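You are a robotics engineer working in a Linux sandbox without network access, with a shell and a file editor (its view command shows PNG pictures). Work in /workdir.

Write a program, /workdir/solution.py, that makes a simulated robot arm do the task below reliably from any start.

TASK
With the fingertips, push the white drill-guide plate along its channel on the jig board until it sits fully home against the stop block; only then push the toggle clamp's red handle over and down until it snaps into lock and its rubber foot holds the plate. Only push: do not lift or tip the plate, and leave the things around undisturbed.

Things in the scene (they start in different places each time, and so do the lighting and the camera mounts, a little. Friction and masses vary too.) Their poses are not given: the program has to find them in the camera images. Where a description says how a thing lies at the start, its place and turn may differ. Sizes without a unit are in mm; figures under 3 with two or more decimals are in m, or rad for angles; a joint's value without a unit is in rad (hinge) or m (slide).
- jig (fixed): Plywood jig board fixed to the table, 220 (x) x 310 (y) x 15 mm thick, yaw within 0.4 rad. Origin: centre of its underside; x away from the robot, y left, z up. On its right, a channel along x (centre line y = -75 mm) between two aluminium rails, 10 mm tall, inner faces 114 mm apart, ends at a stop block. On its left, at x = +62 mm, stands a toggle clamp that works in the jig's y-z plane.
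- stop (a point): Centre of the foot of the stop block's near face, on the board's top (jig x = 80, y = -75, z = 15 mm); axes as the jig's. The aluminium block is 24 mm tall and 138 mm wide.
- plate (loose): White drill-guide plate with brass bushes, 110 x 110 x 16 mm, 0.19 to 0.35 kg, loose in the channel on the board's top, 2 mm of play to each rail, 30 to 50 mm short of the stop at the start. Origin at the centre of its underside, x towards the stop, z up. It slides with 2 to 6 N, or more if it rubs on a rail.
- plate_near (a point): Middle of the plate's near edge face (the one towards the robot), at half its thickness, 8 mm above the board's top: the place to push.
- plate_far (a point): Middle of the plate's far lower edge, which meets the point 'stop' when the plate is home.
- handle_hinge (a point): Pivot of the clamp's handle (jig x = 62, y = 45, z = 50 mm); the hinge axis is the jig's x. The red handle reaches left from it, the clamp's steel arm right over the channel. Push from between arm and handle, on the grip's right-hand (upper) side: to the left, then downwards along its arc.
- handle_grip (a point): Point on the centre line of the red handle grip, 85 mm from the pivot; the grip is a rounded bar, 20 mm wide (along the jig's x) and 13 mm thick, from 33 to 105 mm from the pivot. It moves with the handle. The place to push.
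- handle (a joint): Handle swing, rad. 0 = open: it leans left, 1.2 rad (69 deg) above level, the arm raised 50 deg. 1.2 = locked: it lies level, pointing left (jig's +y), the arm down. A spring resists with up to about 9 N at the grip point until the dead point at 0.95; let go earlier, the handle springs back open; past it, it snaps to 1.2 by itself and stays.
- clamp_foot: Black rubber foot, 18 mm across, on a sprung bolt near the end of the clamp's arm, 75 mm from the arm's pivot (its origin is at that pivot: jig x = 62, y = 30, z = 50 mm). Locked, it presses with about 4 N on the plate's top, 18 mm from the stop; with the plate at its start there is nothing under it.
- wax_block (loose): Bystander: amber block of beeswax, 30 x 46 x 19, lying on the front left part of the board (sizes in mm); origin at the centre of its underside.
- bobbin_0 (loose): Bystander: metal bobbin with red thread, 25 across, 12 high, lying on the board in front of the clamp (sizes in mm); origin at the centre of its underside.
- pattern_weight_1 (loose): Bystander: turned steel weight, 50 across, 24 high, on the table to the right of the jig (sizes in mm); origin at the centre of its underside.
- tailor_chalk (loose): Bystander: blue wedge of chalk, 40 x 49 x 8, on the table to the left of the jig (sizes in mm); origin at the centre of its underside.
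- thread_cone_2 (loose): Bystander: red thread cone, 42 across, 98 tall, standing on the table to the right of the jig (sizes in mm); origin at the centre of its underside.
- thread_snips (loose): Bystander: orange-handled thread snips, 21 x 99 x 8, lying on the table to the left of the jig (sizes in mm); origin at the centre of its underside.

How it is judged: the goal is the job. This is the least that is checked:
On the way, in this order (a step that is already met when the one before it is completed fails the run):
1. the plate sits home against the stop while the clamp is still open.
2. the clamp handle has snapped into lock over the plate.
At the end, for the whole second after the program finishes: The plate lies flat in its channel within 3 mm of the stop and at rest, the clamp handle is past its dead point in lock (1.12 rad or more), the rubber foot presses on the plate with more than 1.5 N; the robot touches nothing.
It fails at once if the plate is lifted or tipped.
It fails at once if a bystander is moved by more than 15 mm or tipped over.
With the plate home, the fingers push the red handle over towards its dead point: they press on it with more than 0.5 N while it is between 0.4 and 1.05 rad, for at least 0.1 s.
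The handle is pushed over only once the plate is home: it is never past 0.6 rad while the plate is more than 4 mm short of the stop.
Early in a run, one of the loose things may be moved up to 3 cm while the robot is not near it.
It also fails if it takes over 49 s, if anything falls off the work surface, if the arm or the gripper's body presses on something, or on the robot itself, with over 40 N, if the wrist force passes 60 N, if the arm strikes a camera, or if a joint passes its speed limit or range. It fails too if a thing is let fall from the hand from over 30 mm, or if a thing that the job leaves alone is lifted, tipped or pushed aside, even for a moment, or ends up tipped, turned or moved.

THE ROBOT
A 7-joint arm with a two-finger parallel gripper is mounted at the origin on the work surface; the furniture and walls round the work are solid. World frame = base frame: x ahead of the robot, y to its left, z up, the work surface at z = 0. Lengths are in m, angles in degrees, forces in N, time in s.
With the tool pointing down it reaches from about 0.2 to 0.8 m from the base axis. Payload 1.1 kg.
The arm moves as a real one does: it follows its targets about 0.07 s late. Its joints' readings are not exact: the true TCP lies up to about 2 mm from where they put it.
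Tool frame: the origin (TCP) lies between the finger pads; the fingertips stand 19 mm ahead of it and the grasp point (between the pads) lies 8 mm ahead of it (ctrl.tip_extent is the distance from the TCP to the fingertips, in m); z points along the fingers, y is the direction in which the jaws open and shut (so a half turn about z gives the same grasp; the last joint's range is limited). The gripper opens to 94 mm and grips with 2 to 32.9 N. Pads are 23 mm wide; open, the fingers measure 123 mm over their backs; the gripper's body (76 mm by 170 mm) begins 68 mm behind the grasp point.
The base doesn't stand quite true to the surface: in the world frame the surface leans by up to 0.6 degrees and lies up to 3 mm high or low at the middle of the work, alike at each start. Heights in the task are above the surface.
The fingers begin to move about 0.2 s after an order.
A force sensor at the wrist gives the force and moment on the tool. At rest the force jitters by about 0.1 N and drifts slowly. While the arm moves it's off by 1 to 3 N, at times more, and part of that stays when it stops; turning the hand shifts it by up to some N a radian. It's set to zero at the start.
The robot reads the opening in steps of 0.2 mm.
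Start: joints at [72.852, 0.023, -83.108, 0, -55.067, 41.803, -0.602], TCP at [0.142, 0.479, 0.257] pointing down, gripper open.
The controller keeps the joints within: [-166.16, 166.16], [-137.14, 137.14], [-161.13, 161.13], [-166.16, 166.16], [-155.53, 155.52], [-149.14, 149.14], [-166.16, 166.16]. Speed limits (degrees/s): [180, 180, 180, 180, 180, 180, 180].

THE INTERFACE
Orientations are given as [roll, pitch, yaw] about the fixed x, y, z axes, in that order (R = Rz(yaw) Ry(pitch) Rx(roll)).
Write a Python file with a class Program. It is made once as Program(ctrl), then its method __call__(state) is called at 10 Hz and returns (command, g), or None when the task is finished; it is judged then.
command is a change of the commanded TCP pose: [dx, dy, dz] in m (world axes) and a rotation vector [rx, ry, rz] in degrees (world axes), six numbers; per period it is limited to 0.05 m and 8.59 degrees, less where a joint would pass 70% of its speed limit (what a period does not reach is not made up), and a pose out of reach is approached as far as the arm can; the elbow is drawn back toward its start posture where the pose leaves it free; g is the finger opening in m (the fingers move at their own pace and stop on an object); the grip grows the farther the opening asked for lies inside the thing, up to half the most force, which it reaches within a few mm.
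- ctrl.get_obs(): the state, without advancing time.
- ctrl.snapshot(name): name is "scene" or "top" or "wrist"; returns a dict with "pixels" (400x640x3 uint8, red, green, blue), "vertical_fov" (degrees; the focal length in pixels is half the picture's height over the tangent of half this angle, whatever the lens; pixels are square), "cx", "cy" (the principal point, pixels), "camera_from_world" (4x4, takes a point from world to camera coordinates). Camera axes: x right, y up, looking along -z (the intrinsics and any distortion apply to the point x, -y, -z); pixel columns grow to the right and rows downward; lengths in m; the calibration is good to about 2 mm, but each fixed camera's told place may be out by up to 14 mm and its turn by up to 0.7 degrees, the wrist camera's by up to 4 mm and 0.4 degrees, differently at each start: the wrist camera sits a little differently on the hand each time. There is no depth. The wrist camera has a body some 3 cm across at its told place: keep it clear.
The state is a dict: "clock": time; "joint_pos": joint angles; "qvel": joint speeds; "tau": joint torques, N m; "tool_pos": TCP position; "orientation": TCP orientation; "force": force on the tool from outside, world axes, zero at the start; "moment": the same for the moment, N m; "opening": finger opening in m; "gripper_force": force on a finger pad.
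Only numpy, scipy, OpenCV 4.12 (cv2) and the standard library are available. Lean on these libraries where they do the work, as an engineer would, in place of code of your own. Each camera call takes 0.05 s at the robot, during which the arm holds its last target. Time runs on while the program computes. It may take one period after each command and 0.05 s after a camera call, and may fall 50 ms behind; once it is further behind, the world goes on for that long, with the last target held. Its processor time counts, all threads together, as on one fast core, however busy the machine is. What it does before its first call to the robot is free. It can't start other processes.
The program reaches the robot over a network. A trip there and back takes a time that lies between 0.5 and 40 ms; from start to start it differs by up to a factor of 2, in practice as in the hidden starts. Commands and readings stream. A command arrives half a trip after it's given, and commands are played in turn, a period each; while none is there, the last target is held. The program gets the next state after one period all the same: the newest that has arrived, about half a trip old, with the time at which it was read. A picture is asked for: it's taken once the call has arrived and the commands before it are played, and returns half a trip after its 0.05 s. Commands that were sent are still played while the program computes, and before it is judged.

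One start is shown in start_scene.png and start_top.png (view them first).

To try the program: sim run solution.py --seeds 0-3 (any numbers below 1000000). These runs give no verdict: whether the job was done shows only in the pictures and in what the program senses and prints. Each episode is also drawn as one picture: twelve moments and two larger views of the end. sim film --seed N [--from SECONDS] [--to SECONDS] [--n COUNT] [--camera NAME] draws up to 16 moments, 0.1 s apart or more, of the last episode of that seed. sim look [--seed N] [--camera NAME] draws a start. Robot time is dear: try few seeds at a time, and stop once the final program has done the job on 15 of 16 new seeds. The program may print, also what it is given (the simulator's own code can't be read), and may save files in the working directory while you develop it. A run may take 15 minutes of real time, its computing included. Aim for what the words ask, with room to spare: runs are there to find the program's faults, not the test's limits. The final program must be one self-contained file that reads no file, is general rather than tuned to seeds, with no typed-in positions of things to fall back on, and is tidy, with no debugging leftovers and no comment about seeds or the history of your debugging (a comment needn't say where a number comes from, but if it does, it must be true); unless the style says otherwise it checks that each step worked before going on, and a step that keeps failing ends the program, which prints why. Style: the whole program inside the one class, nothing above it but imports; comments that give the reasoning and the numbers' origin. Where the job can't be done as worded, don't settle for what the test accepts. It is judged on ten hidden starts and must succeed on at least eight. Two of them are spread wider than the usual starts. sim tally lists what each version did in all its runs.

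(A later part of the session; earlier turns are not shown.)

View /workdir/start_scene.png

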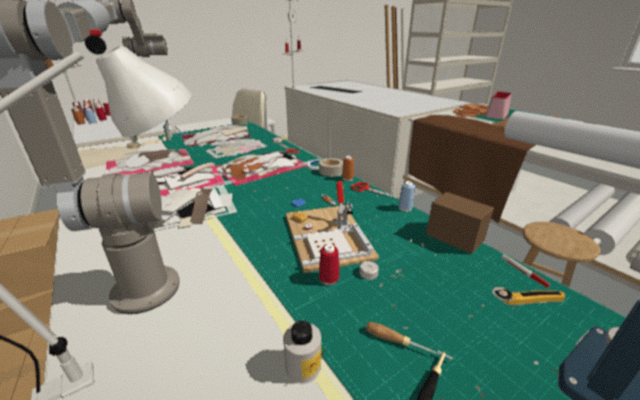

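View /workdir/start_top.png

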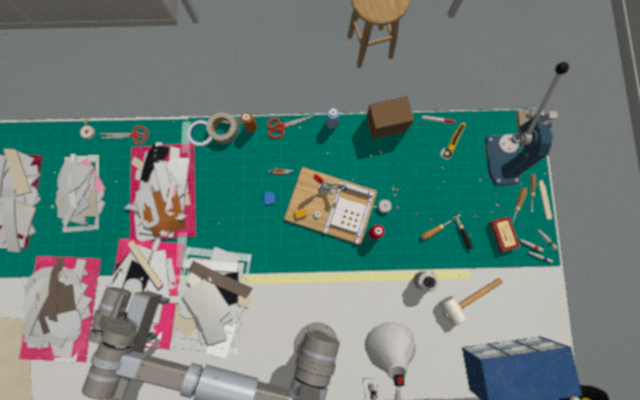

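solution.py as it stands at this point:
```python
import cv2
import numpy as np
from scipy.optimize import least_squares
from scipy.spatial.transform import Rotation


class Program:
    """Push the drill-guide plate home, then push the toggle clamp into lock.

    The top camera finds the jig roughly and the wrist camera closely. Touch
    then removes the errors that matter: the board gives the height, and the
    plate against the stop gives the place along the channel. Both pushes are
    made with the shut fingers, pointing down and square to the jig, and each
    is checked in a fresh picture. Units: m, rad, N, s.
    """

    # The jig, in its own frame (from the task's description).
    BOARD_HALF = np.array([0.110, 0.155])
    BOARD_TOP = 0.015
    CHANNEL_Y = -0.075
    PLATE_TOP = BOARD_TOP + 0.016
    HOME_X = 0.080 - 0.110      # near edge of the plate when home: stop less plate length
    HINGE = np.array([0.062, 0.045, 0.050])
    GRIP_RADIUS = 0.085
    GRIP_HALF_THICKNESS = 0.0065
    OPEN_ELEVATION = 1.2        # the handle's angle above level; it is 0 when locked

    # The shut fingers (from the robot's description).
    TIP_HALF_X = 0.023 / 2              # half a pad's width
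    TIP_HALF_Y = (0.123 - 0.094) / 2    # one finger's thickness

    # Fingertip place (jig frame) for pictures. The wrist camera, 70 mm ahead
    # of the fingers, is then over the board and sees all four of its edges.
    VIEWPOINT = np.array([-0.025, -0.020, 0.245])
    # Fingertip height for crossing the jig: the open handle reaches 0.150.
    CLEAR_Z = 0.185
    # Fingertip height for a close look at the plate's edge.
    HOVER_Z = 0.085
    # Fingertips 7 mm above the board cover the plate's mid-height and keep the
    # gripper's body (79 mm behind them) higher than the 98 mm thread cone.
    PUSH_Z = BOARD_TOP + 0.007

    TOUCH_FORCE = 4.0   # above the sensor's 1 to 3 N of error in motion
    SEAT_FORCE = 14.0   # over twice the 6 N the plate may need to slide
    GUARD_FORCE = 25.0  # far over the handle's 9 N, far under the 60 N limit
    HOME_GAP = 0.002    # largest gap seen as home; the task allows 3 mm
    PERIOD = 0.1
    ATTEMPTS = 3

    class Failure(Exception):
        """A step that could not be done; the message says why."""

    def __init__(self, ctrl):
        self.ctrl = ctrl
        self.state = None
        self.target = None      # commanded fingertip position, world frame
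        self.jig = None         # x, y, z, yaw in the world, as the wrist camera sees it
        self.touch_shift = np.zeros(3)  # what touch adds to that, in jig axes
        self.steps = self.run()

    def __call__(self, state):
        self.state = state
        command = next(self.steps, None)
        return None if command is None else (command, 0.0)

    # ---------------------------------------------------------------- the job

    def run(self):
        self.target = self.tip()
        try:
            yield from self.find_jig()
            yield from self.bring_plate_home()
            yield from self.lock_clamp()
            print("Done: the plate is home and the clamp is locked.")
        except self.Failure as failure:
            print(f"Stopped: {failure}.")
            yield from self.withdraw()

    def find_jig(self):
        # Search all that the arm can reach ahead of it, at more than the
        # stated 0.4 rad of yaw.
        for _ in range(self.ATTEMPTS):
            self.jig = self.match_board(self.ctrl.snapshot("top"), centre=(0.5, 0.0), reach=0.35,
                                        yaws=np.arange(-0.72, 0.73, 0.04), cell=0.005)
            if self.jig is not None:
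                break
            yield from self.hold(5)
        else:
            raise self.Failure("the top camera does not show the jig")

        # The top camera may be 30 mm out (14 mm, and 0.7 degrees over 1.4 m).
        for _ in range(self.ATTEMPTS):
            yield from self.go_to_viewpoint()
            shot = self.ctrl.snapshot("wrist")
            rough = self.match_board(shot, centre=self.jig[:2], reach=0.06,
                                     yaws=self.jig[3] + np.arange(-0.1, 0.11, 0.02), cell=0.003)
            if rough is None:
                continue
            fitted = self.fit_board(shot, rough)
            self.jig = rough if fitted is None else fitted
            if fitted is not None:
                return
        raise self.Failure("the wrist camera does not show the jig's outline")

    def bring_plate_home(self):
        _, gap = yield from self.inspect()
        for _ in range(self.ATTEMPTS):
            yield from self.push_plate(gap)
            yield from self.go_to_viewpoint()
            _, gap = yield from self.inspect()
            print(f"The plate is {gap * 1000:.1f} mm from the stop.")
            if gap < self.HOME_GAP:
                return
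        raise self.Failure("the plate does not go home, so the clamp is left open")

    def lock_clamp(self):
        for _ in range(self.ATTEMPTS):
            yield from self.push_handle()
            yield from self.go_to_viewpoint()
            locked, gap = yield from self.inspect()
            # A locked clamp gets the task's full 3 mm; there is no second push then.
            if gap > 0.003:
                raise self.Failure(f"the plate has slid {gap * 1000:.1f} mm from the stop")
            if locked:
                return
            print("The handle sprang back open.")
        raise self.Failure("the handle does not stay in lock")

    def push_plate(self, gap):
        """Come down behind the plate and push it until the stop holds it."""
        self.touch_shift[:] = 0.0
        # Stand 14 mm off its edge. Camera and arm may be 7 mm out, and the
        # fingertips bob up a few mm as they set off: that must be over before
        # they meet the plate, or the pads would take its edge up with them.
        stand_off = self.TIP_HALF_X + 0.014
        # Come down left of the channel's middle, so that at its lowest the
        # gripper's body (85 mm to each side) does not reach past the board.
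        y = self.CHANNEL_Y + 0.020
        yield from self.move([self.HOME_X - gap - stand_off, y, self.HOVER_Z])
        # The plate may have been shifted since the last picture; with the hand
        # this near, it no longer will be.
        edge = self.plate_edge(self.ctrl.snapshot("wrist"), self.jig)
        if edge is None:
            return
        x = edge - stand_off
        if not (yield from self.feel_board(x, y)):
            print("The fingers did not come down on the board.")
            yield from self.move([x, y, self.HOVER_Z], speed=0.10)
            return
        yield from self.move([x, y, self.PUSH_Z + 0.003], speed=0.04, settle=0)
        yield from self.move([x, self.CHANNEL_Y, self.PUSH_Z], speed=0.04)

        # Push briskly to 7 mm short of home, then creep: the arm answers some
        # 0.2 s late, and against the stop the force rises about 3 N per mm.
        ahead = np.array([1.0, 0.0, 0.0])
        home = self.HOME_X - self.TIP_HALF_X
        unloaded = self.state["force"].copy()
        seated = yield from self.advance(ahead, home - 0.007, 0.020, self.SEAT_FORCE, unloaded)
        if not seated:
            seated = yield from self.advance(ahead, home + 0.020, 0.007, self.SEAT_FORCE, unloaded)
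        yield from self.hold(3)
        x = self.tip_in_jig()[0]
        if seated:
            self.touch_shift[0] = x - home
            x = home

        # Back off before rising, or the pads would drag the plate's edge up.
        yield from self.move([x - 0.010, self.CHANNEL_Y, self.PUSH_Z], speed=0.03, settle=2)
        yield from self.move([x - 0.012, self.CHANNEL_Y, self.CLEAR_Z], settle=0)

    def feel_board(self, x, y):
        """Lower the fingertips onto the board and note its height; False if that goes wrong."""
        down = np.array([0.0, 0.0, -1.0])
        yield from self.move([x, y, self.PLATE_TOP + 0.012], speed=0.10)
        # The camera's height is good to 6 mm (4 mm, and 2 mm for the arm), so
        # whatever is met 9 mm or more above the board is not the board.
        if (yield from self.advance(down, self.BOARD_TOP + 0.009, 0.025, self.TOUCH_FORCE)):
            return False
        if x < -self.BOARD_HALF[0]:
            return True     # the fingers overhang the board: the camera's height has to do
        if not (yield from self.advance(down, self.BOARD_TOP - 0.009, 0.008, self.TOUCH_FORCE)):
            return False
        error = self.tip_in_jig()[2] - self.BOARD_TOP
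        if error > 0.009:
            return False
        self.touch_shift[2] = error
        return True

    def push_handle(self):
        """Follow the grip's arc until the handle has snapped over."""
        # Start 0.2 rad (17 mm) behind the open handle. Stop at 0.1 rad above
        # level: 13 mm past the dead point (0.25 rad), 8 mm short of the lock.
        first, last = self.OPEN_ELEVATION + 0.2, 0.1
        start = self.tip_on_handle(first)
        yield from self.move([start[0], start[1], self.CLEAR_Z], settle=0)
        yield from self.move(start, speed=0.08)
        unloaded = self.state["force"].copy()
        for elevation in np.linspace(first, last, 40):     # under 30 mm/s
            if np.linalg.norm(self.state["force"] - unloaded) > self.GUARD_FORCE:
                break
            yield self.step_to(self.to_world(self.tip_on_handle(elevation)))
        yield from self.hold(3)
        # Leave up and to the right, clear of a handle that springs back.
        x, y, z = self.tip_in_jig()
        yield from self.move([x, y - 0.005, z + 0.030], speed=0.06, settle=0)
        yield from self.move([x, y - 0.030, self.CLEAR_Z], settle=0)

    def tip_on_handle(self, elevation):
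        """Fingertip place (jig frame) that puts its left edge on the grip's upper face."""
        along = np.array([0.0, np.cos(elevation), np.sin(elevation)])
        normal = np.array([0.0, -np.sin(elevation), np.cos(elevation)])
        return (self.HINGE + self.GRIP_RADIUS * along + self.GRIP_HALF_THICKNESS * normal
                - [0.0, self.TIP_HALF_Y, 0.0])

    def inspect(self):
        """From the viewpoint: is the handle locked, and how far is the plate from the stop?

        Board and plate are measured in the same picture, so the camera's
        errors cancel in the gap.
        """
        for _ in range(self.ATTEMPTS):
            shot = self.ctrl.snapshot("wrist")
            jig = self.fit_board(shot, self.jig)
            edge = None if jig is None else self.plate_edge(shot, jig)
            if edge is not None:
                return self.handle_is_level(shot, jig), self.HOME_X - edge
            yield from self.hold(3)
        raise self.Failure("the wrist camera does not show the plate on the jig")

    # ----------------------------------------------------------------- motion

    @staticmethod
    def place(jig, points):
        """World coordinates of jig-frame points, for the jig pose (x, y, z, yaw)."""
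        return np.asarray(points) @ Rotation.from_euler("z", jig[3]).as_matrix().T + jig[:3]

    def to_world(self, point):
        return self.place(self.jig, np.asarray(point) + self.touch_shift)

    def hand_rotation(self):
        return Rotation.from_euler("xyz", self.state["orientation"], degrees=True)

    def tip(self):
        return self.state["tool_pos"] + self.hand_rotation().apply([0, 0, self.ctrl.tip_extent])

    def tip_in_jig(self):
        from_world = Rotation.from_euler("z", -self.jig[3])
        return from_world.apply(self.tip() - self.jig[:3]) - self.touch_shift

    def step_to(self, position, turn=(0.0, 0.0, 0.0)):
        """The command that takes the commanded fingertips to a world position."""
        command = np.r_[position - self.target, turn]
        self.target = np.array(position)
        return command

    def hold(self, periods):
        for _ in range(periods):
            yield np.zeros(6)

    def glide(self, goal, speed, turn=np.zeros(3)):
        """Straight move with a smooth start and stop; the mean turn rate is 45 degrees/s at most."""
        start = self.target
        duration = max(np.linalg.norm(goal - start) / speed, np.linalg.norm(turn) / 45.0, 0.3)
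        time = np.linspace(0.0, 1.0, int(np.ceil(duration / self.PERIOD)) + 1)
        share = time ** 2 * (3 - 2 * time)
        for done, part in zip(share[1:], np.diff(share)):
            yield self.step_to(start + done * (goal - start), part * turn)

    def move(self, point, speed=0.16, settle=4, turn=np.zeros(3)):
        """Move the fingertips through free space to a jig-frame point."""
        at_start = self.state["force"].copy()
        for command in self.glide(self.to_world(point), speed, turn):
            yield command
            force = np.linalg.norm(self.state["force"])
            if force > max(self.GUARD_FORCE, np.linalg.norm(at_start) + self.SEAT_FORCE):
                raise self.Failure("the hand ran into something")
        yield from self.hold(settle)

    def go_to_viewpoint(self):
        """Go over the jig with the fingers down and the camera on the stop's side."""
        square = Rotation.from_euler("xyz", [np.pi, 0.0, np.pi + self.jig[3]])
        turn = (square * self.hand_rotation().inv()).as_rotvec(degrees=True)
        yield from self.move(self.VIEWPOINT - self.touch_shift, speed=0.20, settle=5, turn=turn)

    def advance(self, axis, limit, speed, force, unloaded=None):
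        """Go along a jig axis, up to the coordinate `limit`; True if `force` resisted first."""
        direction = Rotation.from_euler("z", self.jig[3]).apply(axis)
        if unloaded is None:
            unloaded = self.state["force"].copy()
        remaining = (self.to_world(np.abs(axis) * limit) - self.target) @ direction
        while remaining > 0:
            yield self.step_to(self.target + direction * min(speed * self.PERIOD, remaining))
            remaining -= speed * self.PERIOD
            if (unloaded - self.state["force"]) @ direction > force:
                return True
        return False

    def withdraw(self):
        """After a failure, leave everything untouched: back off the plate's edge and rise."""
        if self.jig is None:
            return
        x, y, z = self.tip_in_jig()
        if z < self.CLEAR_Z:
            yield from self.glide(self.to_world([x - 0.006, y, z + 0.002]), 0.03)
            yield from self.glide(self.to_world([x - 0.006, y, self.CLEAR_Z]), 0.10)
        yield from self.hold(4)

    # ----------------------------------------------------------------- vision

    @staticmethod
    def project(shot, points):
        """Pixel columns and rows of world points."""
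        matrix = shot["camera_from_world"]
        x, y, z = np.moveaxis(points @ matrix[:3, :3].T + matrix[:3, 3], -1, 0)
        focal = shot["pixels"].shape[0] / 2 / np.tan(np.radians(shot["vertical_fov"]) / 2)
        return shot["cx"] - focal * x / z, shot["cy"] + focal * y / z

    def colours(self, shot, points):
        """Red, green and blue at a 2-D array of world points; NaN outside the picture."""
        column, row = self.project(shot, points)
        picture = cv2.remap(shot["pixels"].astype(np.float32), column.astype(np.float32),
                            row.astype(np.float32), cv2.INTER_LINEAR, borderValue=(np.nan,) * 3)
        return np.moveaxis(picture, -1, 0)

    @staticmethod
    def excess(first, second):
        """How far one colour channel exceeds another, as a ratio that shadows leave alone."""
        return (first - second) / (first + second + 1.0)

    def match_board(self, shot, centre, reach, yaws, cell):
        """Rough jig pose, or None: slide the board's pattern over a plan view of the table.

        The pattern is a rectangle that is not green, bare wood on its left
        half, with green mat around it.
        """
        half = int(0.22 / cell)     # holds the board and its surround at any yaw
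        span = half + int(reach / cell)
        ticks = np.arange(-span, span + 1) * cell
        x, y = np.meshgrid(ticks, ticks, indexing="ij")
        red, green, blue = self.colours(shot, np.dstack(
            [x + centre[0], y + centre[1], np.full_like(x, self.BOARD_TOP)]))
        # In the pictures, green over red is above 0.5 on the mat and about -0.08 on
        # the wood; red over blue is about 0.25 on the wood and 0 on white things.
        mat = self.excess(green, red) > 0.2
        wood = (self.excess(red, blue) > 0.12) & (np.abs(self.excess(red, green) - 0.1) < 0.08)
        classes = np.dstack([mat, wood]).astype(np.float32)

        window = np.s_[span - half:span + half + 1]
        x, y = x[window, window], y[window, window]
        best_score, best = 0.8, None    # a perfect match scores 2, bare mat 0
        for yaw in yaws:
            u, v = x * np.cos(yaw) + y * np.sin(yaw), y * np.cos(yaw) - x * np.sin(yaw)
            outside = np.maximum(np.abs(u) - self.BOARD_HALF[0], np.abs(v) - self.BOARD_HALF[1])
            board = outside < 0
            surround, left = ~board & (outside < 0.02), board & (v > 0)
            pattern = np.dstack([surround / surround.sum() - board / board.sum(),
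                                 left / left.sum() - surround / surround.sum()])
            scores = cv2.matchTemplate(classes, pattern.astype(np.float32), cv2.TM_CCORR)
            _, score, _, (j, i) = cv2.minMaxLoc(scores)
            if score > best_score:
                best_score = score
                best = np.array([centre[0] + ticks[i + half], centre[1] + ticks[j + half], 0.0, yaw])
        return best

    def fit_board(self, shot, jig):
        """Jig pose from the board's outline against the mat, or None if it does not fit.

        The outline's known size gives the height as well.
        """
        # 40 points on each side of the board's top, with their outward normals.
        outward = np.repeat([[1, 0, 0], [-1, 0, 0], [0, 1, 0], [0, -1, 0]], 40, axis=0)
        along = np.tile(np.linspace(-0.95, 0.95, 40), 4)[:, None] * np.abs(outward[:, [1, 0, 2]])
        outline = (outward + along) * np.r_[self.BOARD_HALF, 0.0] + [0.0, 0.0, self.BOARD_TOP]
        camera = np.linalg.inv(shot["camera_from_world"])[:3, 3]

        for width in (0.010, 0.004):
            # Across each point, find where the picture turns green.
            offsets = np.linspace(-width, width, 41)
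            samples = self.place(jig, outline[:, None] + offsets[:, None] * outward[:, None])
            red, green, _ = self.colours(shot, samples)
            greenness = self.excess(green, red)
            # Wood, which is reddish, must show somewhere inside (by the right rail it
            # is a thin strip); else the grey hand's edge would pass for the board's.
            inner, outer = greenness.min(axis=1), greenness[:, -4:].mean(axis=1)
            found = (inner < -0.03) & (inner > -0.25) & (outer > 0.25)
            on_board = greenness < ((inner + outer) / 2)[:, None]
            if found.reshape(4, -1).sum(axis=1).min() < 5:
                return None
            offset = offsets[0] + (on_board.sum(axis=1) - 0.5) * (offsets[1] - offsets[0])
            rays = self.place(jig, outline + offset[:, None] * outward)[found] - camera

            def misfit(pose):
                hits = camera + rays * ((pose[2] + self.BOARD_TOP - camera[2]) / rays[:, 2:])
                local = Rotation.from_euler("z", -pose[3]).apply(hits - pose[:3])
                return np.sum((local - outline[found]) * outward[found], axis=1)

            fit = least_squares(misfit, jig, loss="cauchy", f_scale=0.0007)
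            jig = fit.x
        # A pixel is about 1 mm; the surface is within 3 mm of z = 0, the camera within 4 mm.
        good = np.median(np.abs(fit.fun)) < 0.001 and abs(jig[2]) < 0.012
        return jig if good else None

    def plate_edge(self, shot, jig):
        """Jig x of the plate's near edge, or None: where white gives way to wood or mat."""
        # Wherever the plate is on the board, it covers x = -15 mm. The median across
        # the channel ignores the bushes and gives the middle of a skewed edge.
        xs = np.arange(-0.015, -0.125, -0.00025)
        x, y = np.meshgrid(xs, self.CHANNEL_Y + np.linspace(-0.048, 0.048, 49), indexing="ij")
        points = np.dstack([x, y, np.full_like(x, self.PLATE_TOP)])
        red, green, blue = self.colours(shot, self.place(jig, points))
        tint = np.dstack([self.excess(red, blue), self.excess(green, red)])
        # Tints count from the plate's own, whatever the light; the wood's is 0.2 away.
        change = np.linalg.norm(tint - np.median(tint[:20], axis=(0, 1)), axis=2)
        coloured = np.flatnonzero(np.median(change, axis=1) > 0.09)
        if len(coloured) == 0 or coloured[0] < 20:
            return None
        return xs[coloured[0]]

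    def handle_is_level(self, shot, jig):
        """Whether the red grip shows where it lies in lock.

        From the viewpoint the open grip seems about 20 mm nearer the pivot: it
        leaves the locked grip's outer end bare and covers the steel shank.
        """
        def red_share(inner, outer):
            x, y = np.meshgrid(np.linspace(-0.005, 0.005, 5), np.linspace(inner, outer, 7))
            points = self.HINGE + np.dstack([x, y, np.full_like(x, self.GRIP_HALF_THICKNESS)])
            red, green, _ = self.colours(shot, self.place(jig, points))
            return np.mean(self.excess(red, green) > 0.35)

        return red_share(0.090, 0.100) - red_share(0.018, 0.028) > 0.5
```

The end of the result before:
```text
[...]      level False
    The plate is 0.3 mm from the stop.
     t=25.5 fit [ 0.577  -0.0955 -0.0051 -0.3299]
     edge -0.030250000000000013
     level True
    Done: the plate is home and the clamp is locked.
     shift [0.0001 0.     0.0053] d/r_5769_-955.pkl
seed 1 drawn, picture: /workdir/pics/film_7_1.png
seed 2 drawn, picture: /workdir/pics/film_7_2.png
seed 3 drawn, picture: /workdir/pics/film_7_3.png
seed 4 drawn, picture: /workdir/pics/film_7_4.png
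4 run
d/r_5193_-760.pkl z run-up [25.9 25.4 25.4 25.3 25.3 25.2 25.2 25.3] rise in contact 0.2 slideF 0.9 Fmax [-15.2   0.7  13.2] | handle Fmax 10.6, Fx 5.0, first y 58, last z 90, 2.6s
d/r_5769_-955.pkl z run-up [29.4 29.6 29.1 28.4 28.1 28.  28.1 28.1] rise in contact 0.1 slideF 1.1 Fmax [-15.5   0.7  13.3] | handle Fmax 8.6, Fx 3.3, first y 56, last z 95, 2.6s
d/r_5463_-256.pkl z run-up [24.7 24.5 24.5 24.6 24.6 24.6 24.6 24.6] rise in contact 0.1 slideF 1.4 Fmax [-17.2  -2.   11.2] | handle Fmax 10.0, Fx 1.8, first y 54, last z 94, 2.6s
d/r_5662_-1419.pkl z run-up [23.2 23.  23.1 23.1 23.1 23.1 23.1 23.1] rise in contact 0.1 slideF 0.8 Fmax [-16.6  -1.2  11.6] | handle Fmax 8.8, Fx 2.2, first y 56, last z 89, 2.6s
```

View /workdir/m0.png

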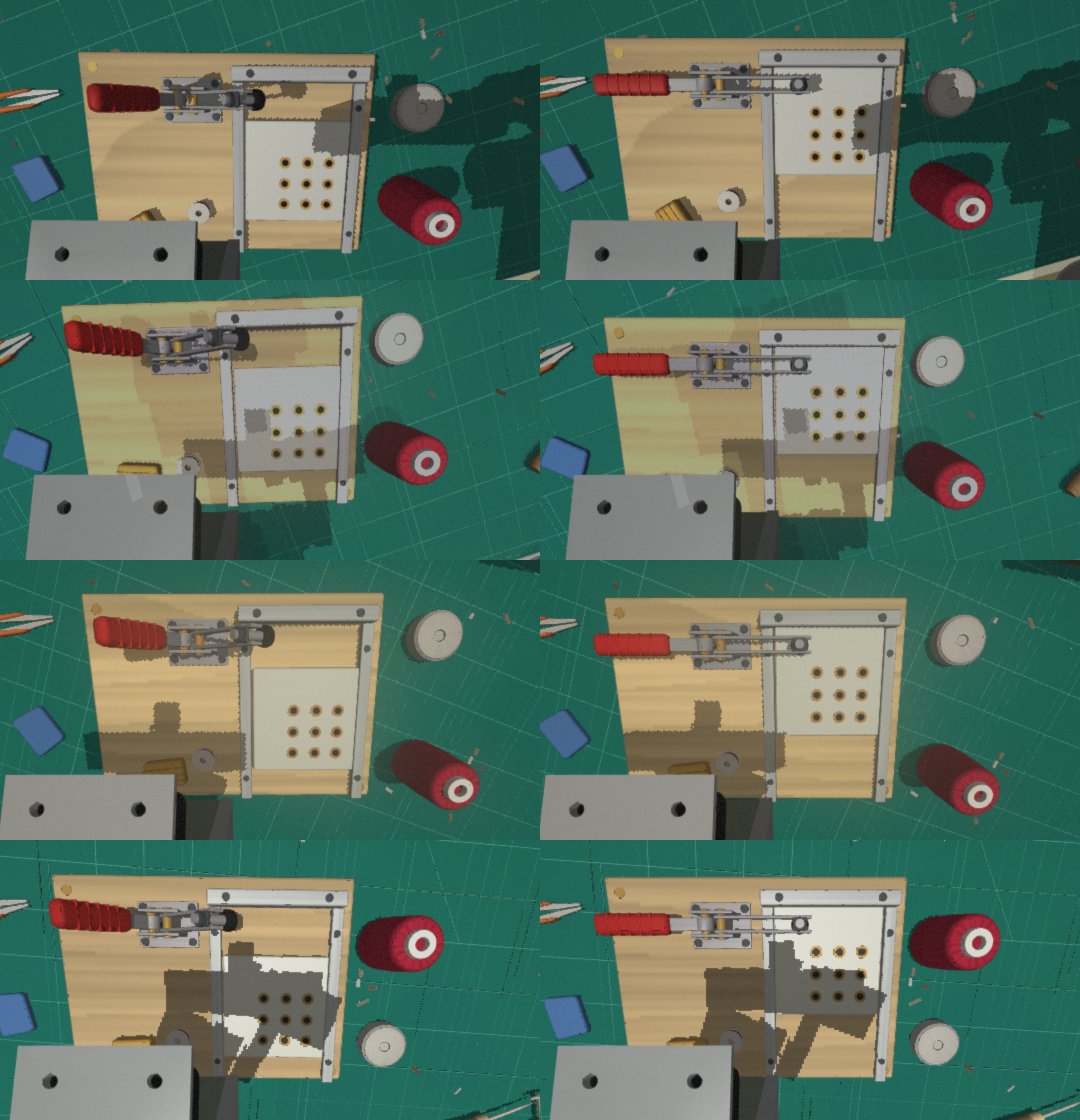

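```bash
cd /workdir; cat > st.py <<'E'
import pickle,glob,numpy as np,sys
from solution import Program
np.set_printoptions(precision=2,suppress=True,linewidth=200)
P=Program(None)
for f in sorted(glob.glob('d/r_*')):
    log,shots,jig=pickle.load(open(f,'rb'))
    top=shots[0][2]; w=[s[2] for s in shots if s[1]=='wrist']
    out=[]
    for s in (top,w[0]):
      for (x0,x1,y0,y1) in ((-.06,.02,.06,.14),(-.05,.1,-.19,-.165),(.125,.145,-.14,.14)):
        x,y=np.meshgrid(np.linspace(x0,x1,20),np.linspace(y0,y1,20))
        r,g,b=P.colours(s,P.place(jig,np.dstack([x,y,x*0+.015])))
        out.append(np.array([np.nanmedian(P.excess(g,r)),np.nanmedian(P.excess(r,b))]))
    print(f,*out)
    bad=[]
    for gain,off in [((1,1,1),0),((1.12,1,.88),0),((.88,1,1.12),0),((.92,1.06,.95),0),((1.06,.92,1.06),0),((.5,.5,.5),0),((1.45,1.45,1.45),0),((1,1,1),25),((1.08,1,.92),20)]:
        def m(s): return dict(s,pixels=np.clip(s['pixels']*np.array(gain)+off,0,255).astype(np.uint8))
        j=P.match_board(m(top),(.5,0),.35,np.arange(-.72,.73,.04),.005)
        if j is None or np.linalg.norm(j[:2]-jig[:2])>.04 or abs(j[3]-jig[3])>.08: bad.append((gain,off,'top',j));continue
        r=P.match_board(m(w[0]),j[:2],.06,j[3]+np.arange(-.1,.11,.02),.003)
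        q=None if r is None else P.fit_board(m(w[0]),r)
        if q is None or abs(q-jig)[:3].max()>.0025: bad.append((gain,off,'wrist',r,q));continue
        for s in w[1:]:
            e0=P.plate_edge(s,jig); e=P.plate_edge(m(s),q)
            if e is None or abs(e-e0)>.001 or P.handle_is_level(m(s),q)!=P.handle_is_level(s,jig): bad.append((gain,off,'edge/level',e0,e))
    for b in bad: print('    ',b)
E
python3 st.py
```

```text
d/r_5193_-760.pkl [-0.08  0.27] [ 0.26 -0.22] [ 0.99 -0.99] [-0.07  0.22] [ 0.5  -0.45] [ 0.53 -0.48]
     ((0.88, 1, 1.12), 0, 'wrist', None, None)
     ((0.92, 1.06, 0.95), 0, 'wrist', None, None)
d/r_5463_-256.pkl [-0.07  0.3 ] [ 0.99 -0.99] [ 0.99 -0.99] [-0.07  0.24] [ 0.32 -0.24] [ 0.42 -0.34]
     ((0.88, 1, 1.12), 0, 'wrist', array([ 0.55, -0.03,  0.  ,  0.36]), None)
     ((0.92, 1.06, 0.95), 0, 'wrist', array([ 0.55, -0.03,  0.  ,  0.36]), None)
     ((1.08, 1, 0.92), 20, 'wrist', array([ 0.55, -0.03,  0.  ,  0.36]), None)
d/r_5662_-1419.pkl [-0.09  0.27] [ 0.35 -0.3 ] [ 0.99 -0.99] [-0.08  0.23] [ 0.49 -0.44] [ 0.53 -0.47]
     ((0.88, 1, 1.12), 0, 'wrist', None, None)
     ((0.92, 1.06, 0.95), 0, 'wrist', None, None)
d/r_5769_-955.pkl [-0.    0.21] [ 0.73 -0.7 ] [ 0.99 -0.99] [-0.02  0.18] [ 0.38 -0.32] [ 0.53 -0.47]
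     ((0.88, 1, 1.12), 0, 'wrist', None, None)
     ((0.92, 1.06, 0.95), 0, 'wrist', None, None)
     ((1, 1, 1), 25, 'wrist', array([ 0.58, -0.1 ,  0.  , -0.34]), None)
```

```bash
cd /workdir; python3 - <<'E'
s=open('solution.py').read()
def rep(a,b):
    global s
    assert s.count(a)==1,a
    s=s.replace(a,b)
a=s.index("        # In the pictures, green over red"); b=s.index("        classes = ")
s=s[:a]+'''        # In the pictures, green over red is 0.25 or more on the mat and 0 to -0.1 on
        # the wood; red over blue is 0.18 to 0.3 on the wood and near 0 on grey things.
        greenness = self.excess(green, red)
        mat = greenness > 0.14
        wood = (self.excess(red, blue) > 0.08) & (greenness > -0.25)
'''+s[b:]
rep("best_score, best = 0.8, None","best_score, best = 0.6, None")
a=s.index("            red, green, _ = self.colours(shot, samples)"); b=s.index("            on_board = ")
s=s[:a]+'''            red, green, blue = self.colours(shot, samples)
            greenness = self.excess(green, red)
            inner, outer = greenness.min(axis=1), greenness[:, -4:].mean(axis=1)
            # Wood must show somewhere inside (by the right rail it is a thin strip),
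            # or the grey hand's edge would pass for the board's; the red grip is no wood.
            wood = (self.excess(red, blue).max(axis=1) > 0.05) & (inner > -0.25)
            found = wood & (outer > 0.1) & (outer - inner > 0.15)
'''+s[b:]
open('solution.py','w').write(s)
E
python3 st.py
```

```text
d/r_5193_-760.pkl [-0.08  0.27] [ 0.26 -0.22] [ 0.99 -0.99] [-0.07  0.22] [ 0.5  -0.45] [ 0.53 -0.48]
d/r_5463_-256.pkl [-0.07  0.3 ] [ 0.99 -0.99] [ 0.99 -0.99] [-0.07  0.24] [ 0.32 -0.24] [ 0.42 -0.34]
d/r_5662_-1419.pkl [-0.09  0.27] [ 0.35 -0.3 ] [ 0.99 -0.99] [-0.08  0.23] [ 0.49 -0.44] [ 0.53 -0.47]
d/r_5769_-955.pkl [-0.    0.21] [ 0.73 -0.7 ] [ 0.99 -0.99] [-0.02  0.18] [ 0.38 -0.32] [ 0.53 -0.47]
```

```bash
cd /workdir; python3 - <<'E'
s=open('solution.py').read()
def rep(a,b):
    global s
    assert s.count(a)==1,a
    s=s.replace(a,b)
rep('''        # Search all that the arm can reach ahead of it, at more than the
        # stated 0.4 rad of yaw.''','''        # Search a 0.7 m square about the middle of the arm's reach (0.2 to
        # 0.8 m), at well over the stated 0.4 rad of yaw.''')
rep('''            # A locked clamp gets the task's full 3 mm; there is no second push then.
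            if gap > 0.003:''','''            if gap > self.ALLOWED_GAP:''')
rep('''    HOME_GAP = 0.002    # largest gap seen as home; the task allows 3 mm
''','''    ALLOWED_GAP = 0.003     # between plate and stop at the end, by the task
    HOME_GAP = 0.002        # asked for before clamping: that, less a pixel
''')
rep('''        """Come down behind the plate and push it until the stop holds it."""''','''        """Come down behind the plate and push it until the stop holds it.

        Gives up early if the approach goes wrong; the caller looks and tries again.
        """''')
rep('''        if edge is None:
            return
        x = edge''','''        if edge is None:
            print("The plate's edge does not show from close by.")
            return
        x = edge''')
open('solution.py','w').write(s)
E
sed -n 1,215p solution.py; sim run solution.py --seeds 100-107
```

```text
import cv2
import numpy as np
from scipy.optimize import least_squares
from scipy.spatial.transform import Rotation


class Program:
    """Push the drill-guide plate home, then push the toggle clamp into lock.

    The top camera finds the jig roughly and the wrist camera closely. Touch
    then removes the errors that matter: the board gives the height, and the
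    plate against the stop gives the place along the channel. Both pushes are
    made with the shut fingers, pointing down and square to the jig, and each
    is checked in a fresh picture. Units: m, rad, N, s.
    """

    # The jig, in its own frame (from the task's description).
    BOARD_HALF = np.array([0.110, 0.155])
    BOARD_TOP = 0.015
    CHANNEL_Y = -0.075
    PLATE_TOP = BOARD_TOP + 0.016
    HOME_X = 0.080 - 0.110      # near edge of the plate when home: stop less plate length
    HINGE = np.array([0.062, 0.045, 0.050])
    GRIP_RADIUS = 0.085
    GRIP_HALF_THICKNESS = 0.0065
    OPEN_ELEVATION = 1.2        # the handle's angle above level; it is 0 when locked

    # The shut fingers (from the robot's description).
    TIP_HALF_X = 0.023 / 2              # half a pad's width
    TIP_HALF_Y = (0.123 - 0.094) / 2    # one finger's thickness

    # Fingertip place (jig frame) for pictures. The wrist camera, 70 mm ahead
    # of the fingers, is then over the board and sees all four of its edges.
    VIEWPOINT = np.array([-0.025, -0.020, 0.245])
    # Fingertip height for crossing the jig: the open handle reaches 0.150.
    CLEAR_Z = 0.185
    # Fingertip height for a close look at the plate's edge.
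    HOVER_Z = 0.085
    # Fingertips 7 mm above the board cover the plate's mid-height and keep the
    # gripper's body (79 mm behind them) higher than the 98 mm thread cone.
    PUSH_Z = BOARD_TOP + 0.007

    TOUCH_FORCE = 4.0   # above the sensor's 1 to 3 N of error in motion
    SEAT_FORCE = 14.0   # over twice the 6 N the plate may need to slide
    GUARD_FORCE = 25.0  # far over the handle's 9 N, far under the 60 N limit
    ALLOWED_GAP = 0.003     # between plate and stop at the end, by the task
    HOME_GAP = 0.002        # asked for before clamping: that, less a pixel
    PERIOD = 0.1
    ATTEMPTS = 3

    class Failure(Exception):
        """A step that could not be done; the message says why."""

    def __init__(self, ctrl):
        self.ctrl = ctrl
        self.state = None
        self.target = None      # commanded fingertip position, world frame
        self.jig = None         # x, y, z, yaw in the world, as the wrist camera sees it
        self.touch_shift = np.zeros(3)  # what touch adds to that, in jig axes
        self.steps = self.run()

    def __call__(self, state):
        self.state = state
        command = next(self.steps, None)
        return None if command is None else (command, 0.0)

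    # ---------------------------------------------------------------- the job

    def run(self):
        self.target = self.tip()
        try:
            yield from self.find_jig()
            yield from self.bring_plate_home()
            yield from self.lock_clamp()
            print("Done: the plate is home and the clamp is locked.")
        except self.Failure as failure:
            print(f"Stopped: {failure}.")
            yield from self.withdraw()

    def find_jig(self):
        # Search a 0.7 m square about the middle of the arm's reach (0.2 to
        # 0.8 m), at well over the stated 0.4 rad of yaw.
        for _ in range(self.ATTEMPTS):
            self.jig = self.match_board(self.ctrl.snapshot("top"), centre=(0.5, 0.0), reach=0.35,
                                        yaws=np.arange(-0.72, 0.73, 0.04), cell=0.005)
            if self.jig is not None:
                break
            yield from self.hold(5)
        else:
            raise self.Failure("the top camera does not show the jig")

        # The top camera may be 30 mm out (14 mm, and 0.7 degrees over 1.4 m).
        for _ in range(self.ATTEMPTS):
            yield from self.go_to_viewpoint()
            shot = self.ctrl.snapshot("wrist")
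            rough = self.match_board(shot, centre=self.jig[:2], reach=0.06,
                                     yaws=self.jig[3] + np.arange(-0.1, 0.11, 0.02), cell=0.003)
            if rough is None:
                continue
            fitted = self.fit_board(shot, rough)
            self.jig = rough if fitted is None else fitted
            if fitted is not None:
                return
        raise self.Failure("the wrist camera does not show the jig's outline")

    def bring_plate_home(self):
        _, gap = yield from self.inspect()
        for _ in range(self.ATTEMPTS):
            yield from self.push_plate(gap)
            yield from self.go_to_viewpoint()
            _, gap = yield from self.inspect()
            print(f"The plate is {gap * 1000:.1f} mm from the stop.")
            if gap < self.HOME_GAP:
                return
        raise self.Failure("the plate does not go home, so the clamp is left open")

    def lock_clamp(self):
        for _ in range(self.ATTEMPTS):
            yield from self.push_handle()
            yield from self.go_to_viewpoint()
            locked, gap = yield from self.inspect()
            if gap > self.ALLOWED_GAP:
                raise self.Failure(f"the plate has slid {gap * 1000:.1f} mm from the stop")
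            if locked:
                return
            print("The handle sprang back open.")
        raise self.Failure("the handle does not stay in lock")

    def push_plate(self, gap):
        """Come down behind the plate and push it until the stop holds it.

        Gives up early if the approach goes wrong; the caller looks and tries again.
        """
        self.touch_shift[:] = 0.0
        # Stand 14 mm off its edge. Camera and arm may be 7 mm out, and the
        # fingertips bob up a few mm as they set off: that must be over before
        # they meet the plate, or the pads would take its edge up with them.
        stand_off = self.TIP_HALF_X + 0.014
        # Come down left of the channel's middle, so that at its lowest the
        # gripper's body (85 mm to each side) does not reach past the board.
        y = self.CHANNEL_Y + 0.020
        yield from self.move([self.HOME_X - gap - stand_off, y, self.HOVER_Z])
        # The plate may have been shifted since the last picture; with the hand
        # this near, it no longer will be.
        edge = self.plate_edge(self.ctrl.snapshot("wrist"), self.jig)
        if edge is None:
            print("The plate's edge does not show from close by.")
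            return
        x = edge - stand_off
        if not (yield from self.feel_board(x, y)):
            print("The fingers did not come down on the board.")
            yield from self.move([x, y, self.HOVER_Z], speed=0.10)
            return
        yield from self.move([x, y, self.PUSH_Z + 0.003], speed=0.04, settle=0)
        yield from self.move([x, self.CHANNEL_Y, self.PUSH_Z], speed=0.04)

        # Push briskly to 7 mm short of home, then creep: the arm answers some
        # 0.2 s late, and against the stop the force rises about 3 N per mm.
        ahead = np.array([1.0, 0.0, 0.0])
        home = self.HOME_X - self.TIP_HALF_X
        unloaded = self.state["force"].copy()
        seated = yield from self.advance(ahead, home - 0.007, 0.020, self.SEAT_FORCE, unloaded)
        if not seated:
            seated = yield from self.advance(ahead, home + 0.020, 0.007, self.SEAT_FORCE, unloaded)
        yield from self.hold(3)
        x = self.tip_in_jig()[0]
        if seated:
            self.touch_shift[0] = x - home
            x = home

        # Back off before rising, or the pads would drag the plate's edge up.
        yield from self.move([x - 0.010, self.CHANNEL_Y, self.PUSH_Z], speed=0.03, settle=2)
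        yield from self.move([x - 0.012, self.CHANNEL_Y, self.CLEAR_Z], settle=0)

    def feel_board(self, x, y):
        """Lower the fingertips onto the board and note its height; False if that goes wrong."""
        down = np.array([0.0, 0.0, -1.0])
        yield from self.move([x, y, self.PLATE_TOP + 0.012], speed=0.10)
        # The camera's height is good to 6 mm (4 mm, and 2 mm for the arm), so
        # whatever is met 9 mm or more above the board is not the board.
        if (yield from self.advance(down, self.BOARD_TOP + 0.009, 0.025, self.TOUCH_FORCE)):
            return False
        if x < -self.BOARD_HALF[0]:
            return True     # the fingers overhang the board: the camera's height has to do
        if not (yield from self.advance(down, self.BOARD_TOP - 0.009, 0.008, self.TOUCH_FORCE)):
            return False
        error = self.tip_in_jig()[2] - self.BOARD_TOP
        if error > 0.009:
            return False
        self.touch_shift[2] = error
        return True

    def push_handle(self):
        """Follow the grip's arc until the handle has snapped over."""
        # Start 0.2 rad (17 mm) behind the open handle. Stop at 0.1 rad above
        # level: 13 mm past the dead point (0.25 rad), 8 mm short of the lock.
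        first, last = self.OPEN_ELEVATION + 0.2, 0.1
        start = self.tip_on_handle(first)
        yield from self.move([start[0], start[1], self.CLEAR_Z], settle=0)
        yield from self.move(start, speed=0.08)
        unloaded = self.state["force"].copy()
        for elevation in np.linspace(first, last, 40):     # under 30 mm/s
            if np.linalg.norm(self.state["force"] - unloaded) > self.GUARD_FORCE:
                break
            yield self.step_to(self.to_world(self.tip_on_handle(elevation)))
        yield from self.hold(3)
        # Leave up and to the right, clear of a handle that springs back.
        x, y, z = self.tip_in_jig()
        yield from self.move([x, y - 0.005, z + 0.030], speed=0.06, settle=0)
        yield from self.move([x, y - 0.030, self.CLEAR_Z], settle=0)

    def tip_on_handle(self, elevation):
        """Fingertip place (jig frame) that puts its left edge on the grip's upper face."""
        along = np.array([0.0, np.cos(elevation), np.sin(elevation)])
        normal = np.array([0.0, -np.sin(elevation), np.cos(elevation)])
seed 100: ran (27.77 s)
  peaks (forces smoothed over 0.04 s; joint_speed as a share of its limit): {'wrist_N': 21.36, 'joint_speed': 0.24}
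  printed:
    The plate is 0.3 mm from the stop.
    Done: the plate is home and the clamp is locked.
seed 101: ran (28.05 s)
  peaks (forces smoothed over 0.04 s; joint_speed as a share of its limit): {'wrist_N': 19.16, 'joint_speed': 0.24}
  printed:
    The plate is 0.0 mm from the stop.
    Done: the plate is home and the clamp is locked.
seed 102: ran (26.87 s)
  peaks (forces smoothed over 0.04 s; joint_speed as a share of its limit): {'wrist_N': 22.28, 'joint_speed': 0.27}
  printed:
    The plate is 0.0 mm from the stop.
    Done: the plate is home and the clamp is locked.
seed 103: ran (27.46 s)
  peaks (forces smoothed over 0.04 s; joint_speed as a share of its limit): {'wrist_N': 17.86, 'joint_speed': 0.28}
  printed:
    The plate is 0.3 mm from the stop.
    Done: the plate is home and the clamp is locked.
seed 104: ran (27.56 s)
  peaks (forces smoothed over 0.04 s; joint_speed as a share of its limit): {'wrist_N': 19.56, 'joint_speed': 0.23}
  printed:
    The plate is 0.5 mm from the stop.
    Done: the plate is home and the clamp is locked.
seed 105: ran (27.42 s)
  peaks (forces smoothed over 0.04 s; joint_speed as a share of its limit): {'wrist_N': 20.4, 'joint_speed': 0.21}
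  printed:
    The plate is 0.0 mm from the stop.
    Done: the plate is home and the clamp is locked.
seed 106: ran (27.52 s)
  peaks (forces smoothed over 0.04 s; joint_speed as a share of its limit): {'wrist_N': 19.22, 'joint_speed': 0.24}
  printed:
    The plate is 0.5 mm from the stop.
    Done: the plate is home and the clamp is locked.
seed 107: ran (26.9 s)
  peaks (forces smoothed over 0.04 s; joint_speed as a share of its limit): {'wrist_N': 19.89, 'joint_speed': 0.21}
  printed:
    The plate is 0.3 mm from the stop.
    Done: the plate is home and the clamp is locked.
seed 100 drawn, picture: /workdir/pics/film_15_100.png
seed 101 drawn, picture: /workdir/pics/film_15_101.png
seed 102 drawn, picture: /workdir/pics/film_15_102.png
seed 103 drawn, picture: /workdir/pics/film_15_103.png
seed 104 drawn, picture: /workdir/pics/film_15_104.png
seed 105 drawn, picture: /workdir/pics/film_15_105.png
seed 106 drawn, picture: /workdir/pics/film_15_106.png
seed 107 drawn, picture: /workdir/pics/film_15_107.png
8 run
```

```bash
cd /workdir; sim run solution.py --seeds 108-115; cat > mont.py <<'E'
import cv2,glob,numpy as np,subprocess
for k,seeds in enumerate((range(100,108),range(108,116))):
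    T=[]
    for s in seeds:
        f=cv2.imread(glob.glob(f'pics/film_*_{s}.png')[0])
        t=np.hstack([f[675:1000,0:600], cv2.resize(f[80:200,100:230],(200,185)).repeat(1,0)[:162].tolist() and np.vstack([cv2.resize(f[90:190,110:230],(195,162)),cv2.resize(f[540:640,1010:1130],(195,163))])])
        cv2.putText(t,str(s),(5,40),0,.8,(255,255,255),2); T.append(t)
    cv2.imwrite(f'm{k}.png',np.vstack([np.hstack(T[i:i+2]) for i in range(0,8,2)]))
E
python3 mont.py; sim tally
```

View /workdir/m0.png

View /workdir/m1.png

```text
seed 108: ran (27.35 s)
  peaks (forces smoothed over 0.04 s; joint_speed as a share of its limit): {'wrist_N': 20.82, 'joint_speed': 0.22}
  printed:
    The plate is 0.5 mm from the stop.
    Done: the plate is home and the clamp is locked.
seed 109: ran (27.22 s)
  peaks (forces smoothed over 0.04 s; joint_speed as a share of its limit): {'wrist_N': 19.43, 'joint_speed': 0.24}
  printed:
    The plate is 0.5 mm from the stop.
    Done: the plate is home and the clamp is locked.
seed 110: ran (29.15 s)
  peaks (forces smoothed over 0.04 s; joint_speed as a share of its limit): {'wrist_N': 18.9, 'joint_speed': 0.25}
  printed:
    The plate is 0.3 mm from the stop.
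    Done: the plate is home and the clamp is locked.
seed 111: ran (27.52 s)
  peaks (forces smoothed over 0.04 s; joint_speed as a share of its limit): {'wrist_N': 20.96, 'joint_speed': 0.24}
  printed:
    The plate is 0.3 mm from the stop.
    Done: the plate is home and the clamp is locked.
seed 112: ran (27.72 s)
  peaks (forces smoothed over 0.04 s; joint_speed as a share of its limit): {'wrist_N': 19.08, 'joint_speed': 0.23}
  printed:
    The plate is 0.8 mm from the stop.
    Done: the plate is home and the clamp is locked.
seed 113: ran (27.72 s)
  peaks (forces smoothed over 0.04 s; joint_speed as a share of its limit): {'wrist_N': 19.36, 'joint_speed': 0.28}
  printed:
    The plate is 0.3 mm from the stop.
    Done: the plate is home and the clamp is locked.
seed 114: ran (28.2 s)
  peaks (forces smoothed over 0.04 s; joint_speed as a share of its limit): {'wrist_N': 19.48, 'joint_speed': 0.27}
  printed:
    The plate is 0.0 mm from the stop.
    Done: the plate is home and the clamp is locked.
seed 115: ran (26.79 s)
  peaks (forces smoothed over 0.04 s; joint_speed as a share of its limit): {'wrist_N': 19.88, 'joint_speed': 0.27}
  printed:
    The plate is 0.3 mm from the stop.
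    Done: the plate is home and the clamp is locked.
seed 108 drawn, picture: /workdir/pics/film_23_108.png
seed 109 drawn, picture: /workdir/pics/film_23_109.png
seed 110 drawn, picture: /workdir/pics/film_23_110.png
seed 111 drawn, picture: /workdir/pics/film_23_111.png
seed 112 drawn, picture: /workdir/pics/film_23_112.png
seed 113 drawn, picture: /workdir/pics/film_23_113.png
seed 114 drawn, picture: /workdir/pics/film_23_114.png
seed 115 drawn, picture: /workdir/pics/film_23_115.png
8 run
version 1, e0.py: 1 runs, on seeds 0; peak wrist force 0 N, highest fall 0 mm, largest shift of a thing to be left alone 0 mm
version 2, e1.py: 1 runs, on seeds 0; peak wrist force 1 N, highest fall 0 mm, largest shift of a thing to be left alone 0 mm
version 3, dev.py: 1 runs, on seeds 0; peak wrist force 20 N, highest fall 0 mm, largest shift of a thing to be left alone 0 mm
version 4, dev.py: 4 runs, on seeds 1-4; peak wrist force 20 N, highest fall 0 mm, largest shift of a thing to be left alone 0 mm
version 5, solution.py as it stands: 16 runs, on seeds 100-115; peak wrist force 22 N, highest fall 0 mm, largest shift of a thing to be left alone 0 mm
```

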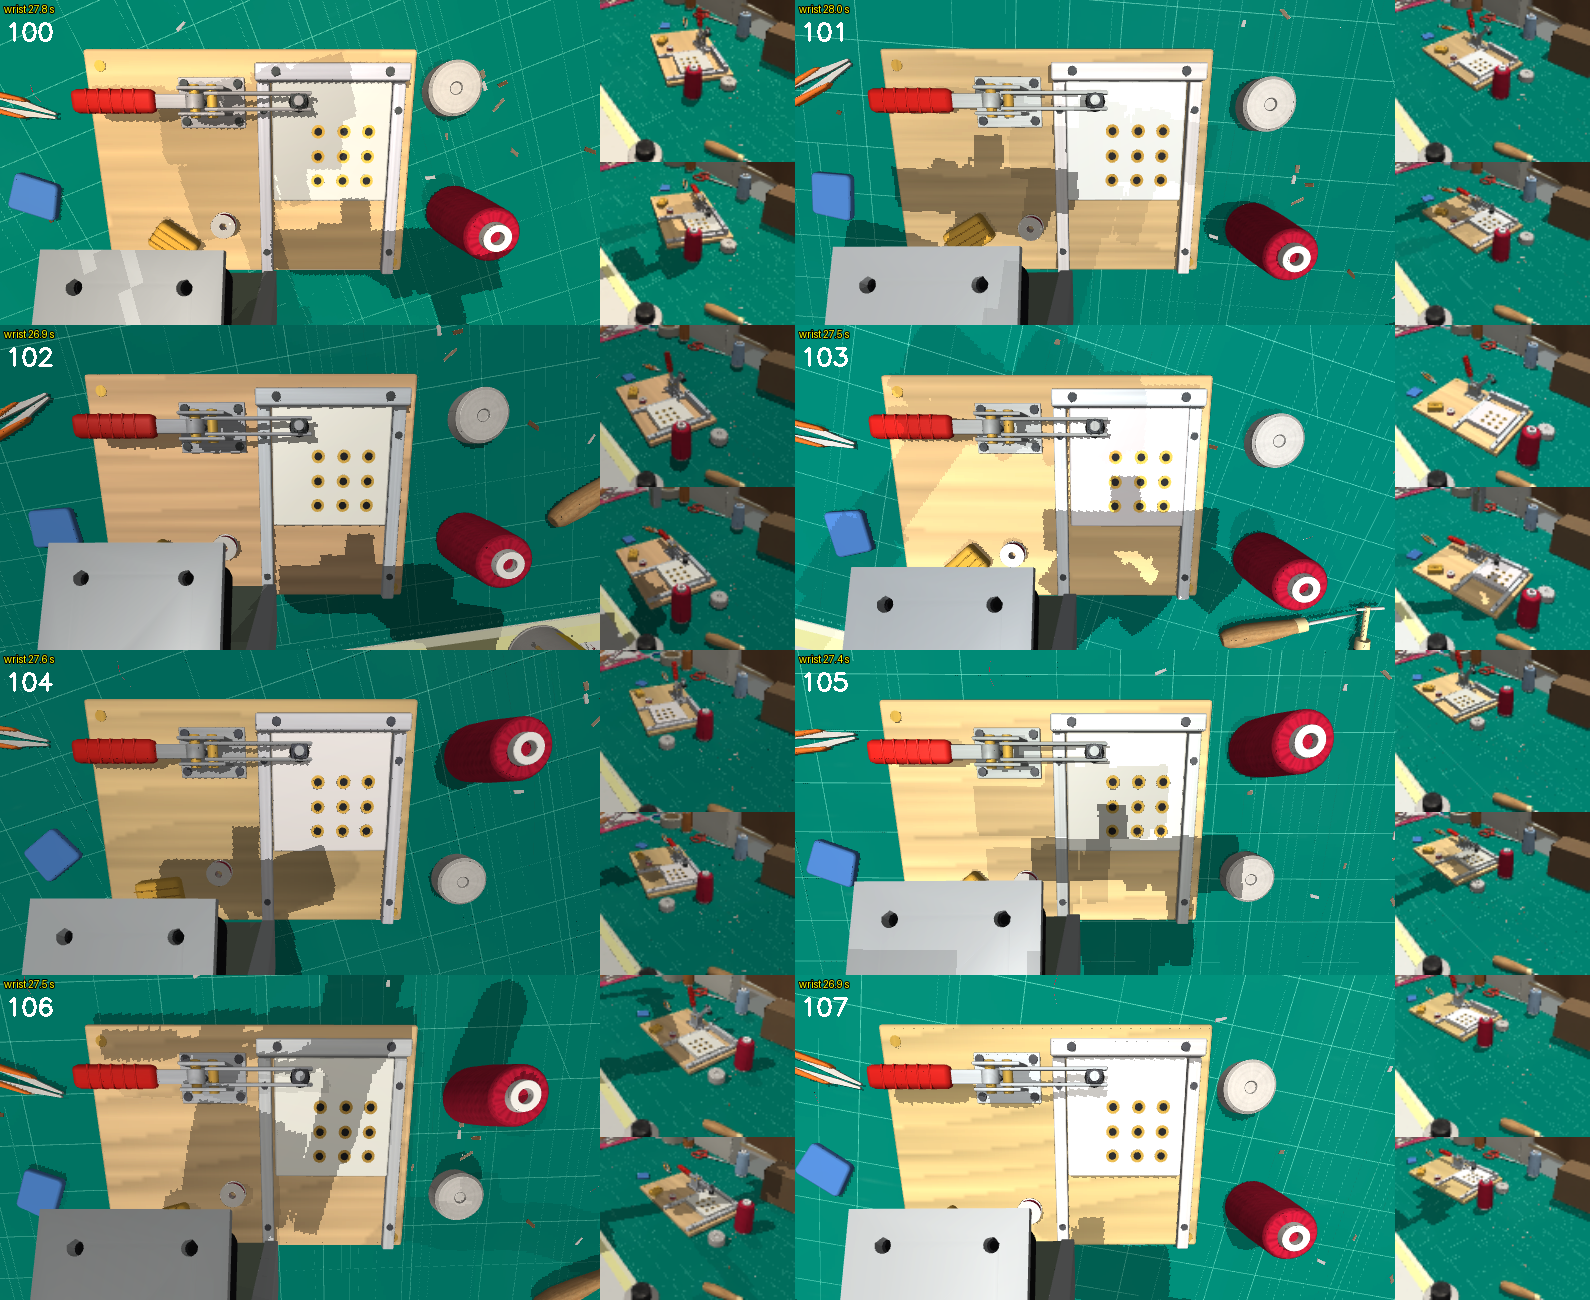

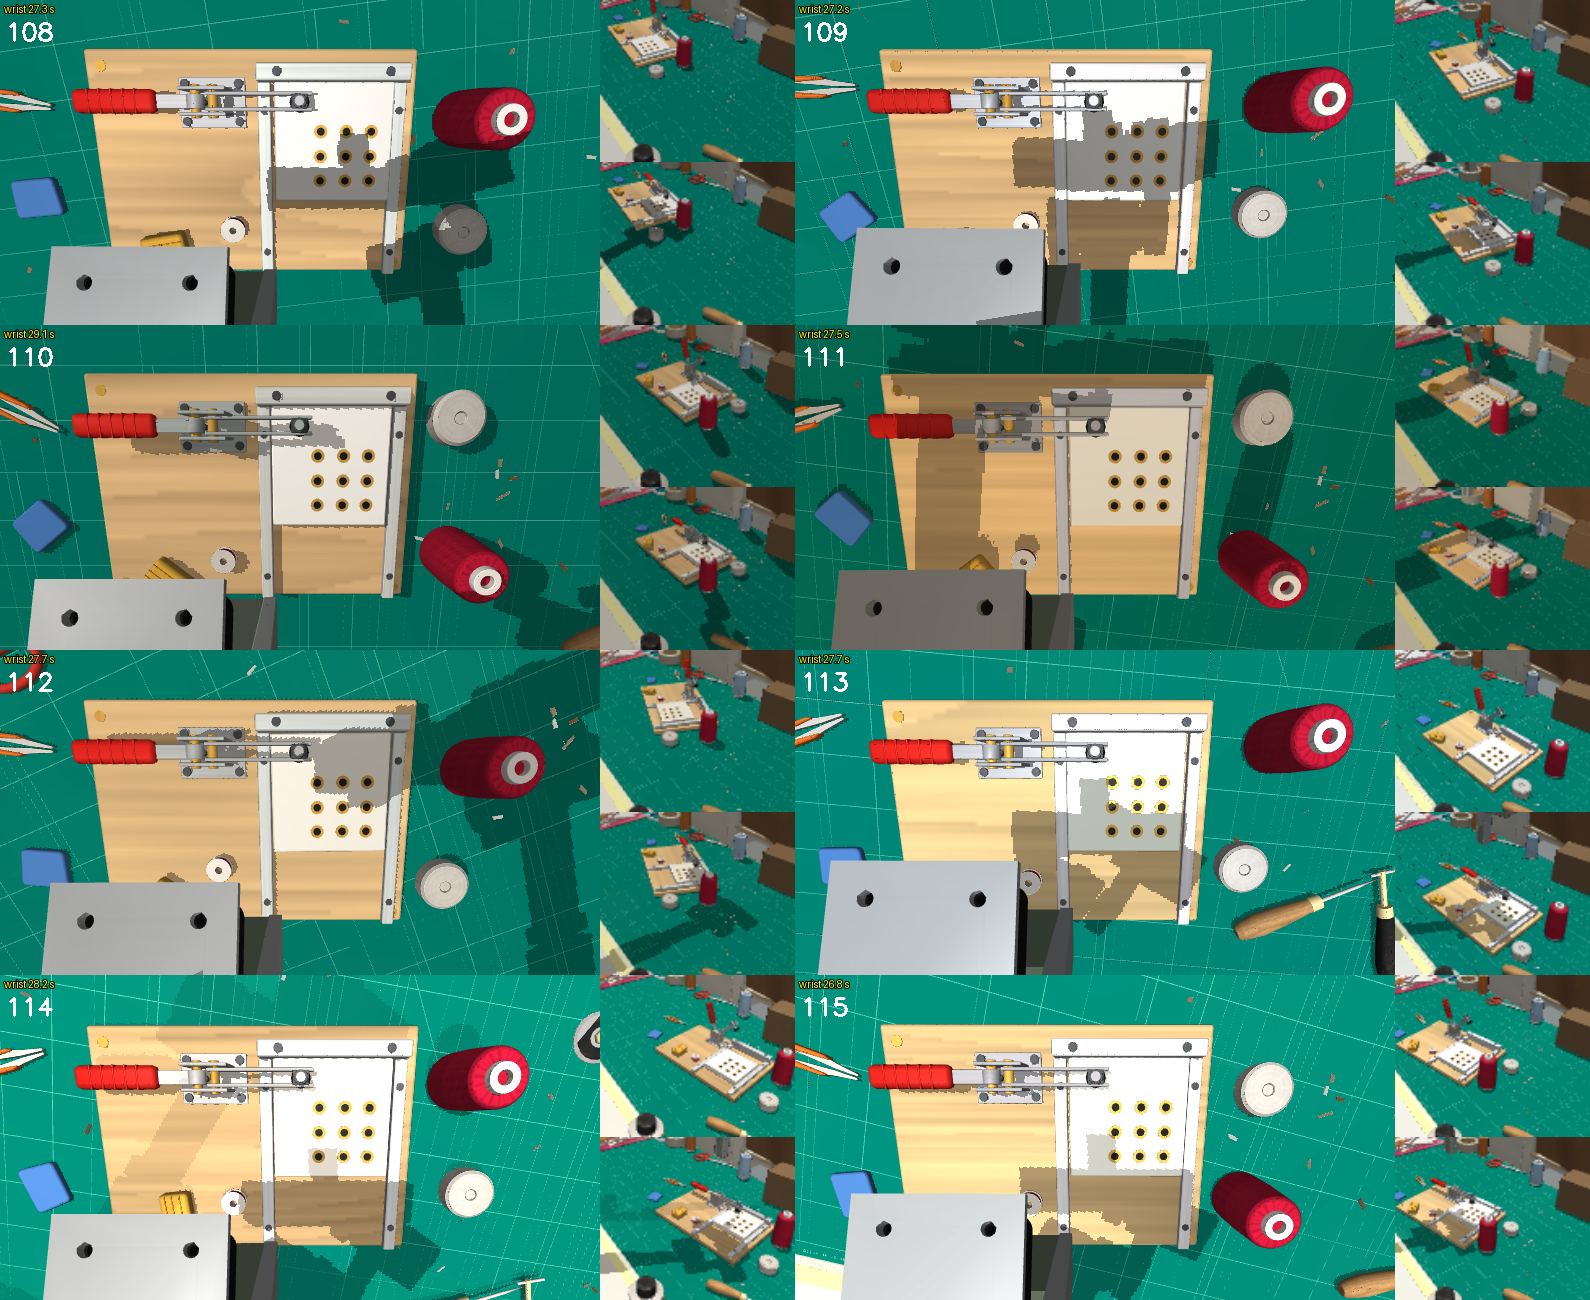

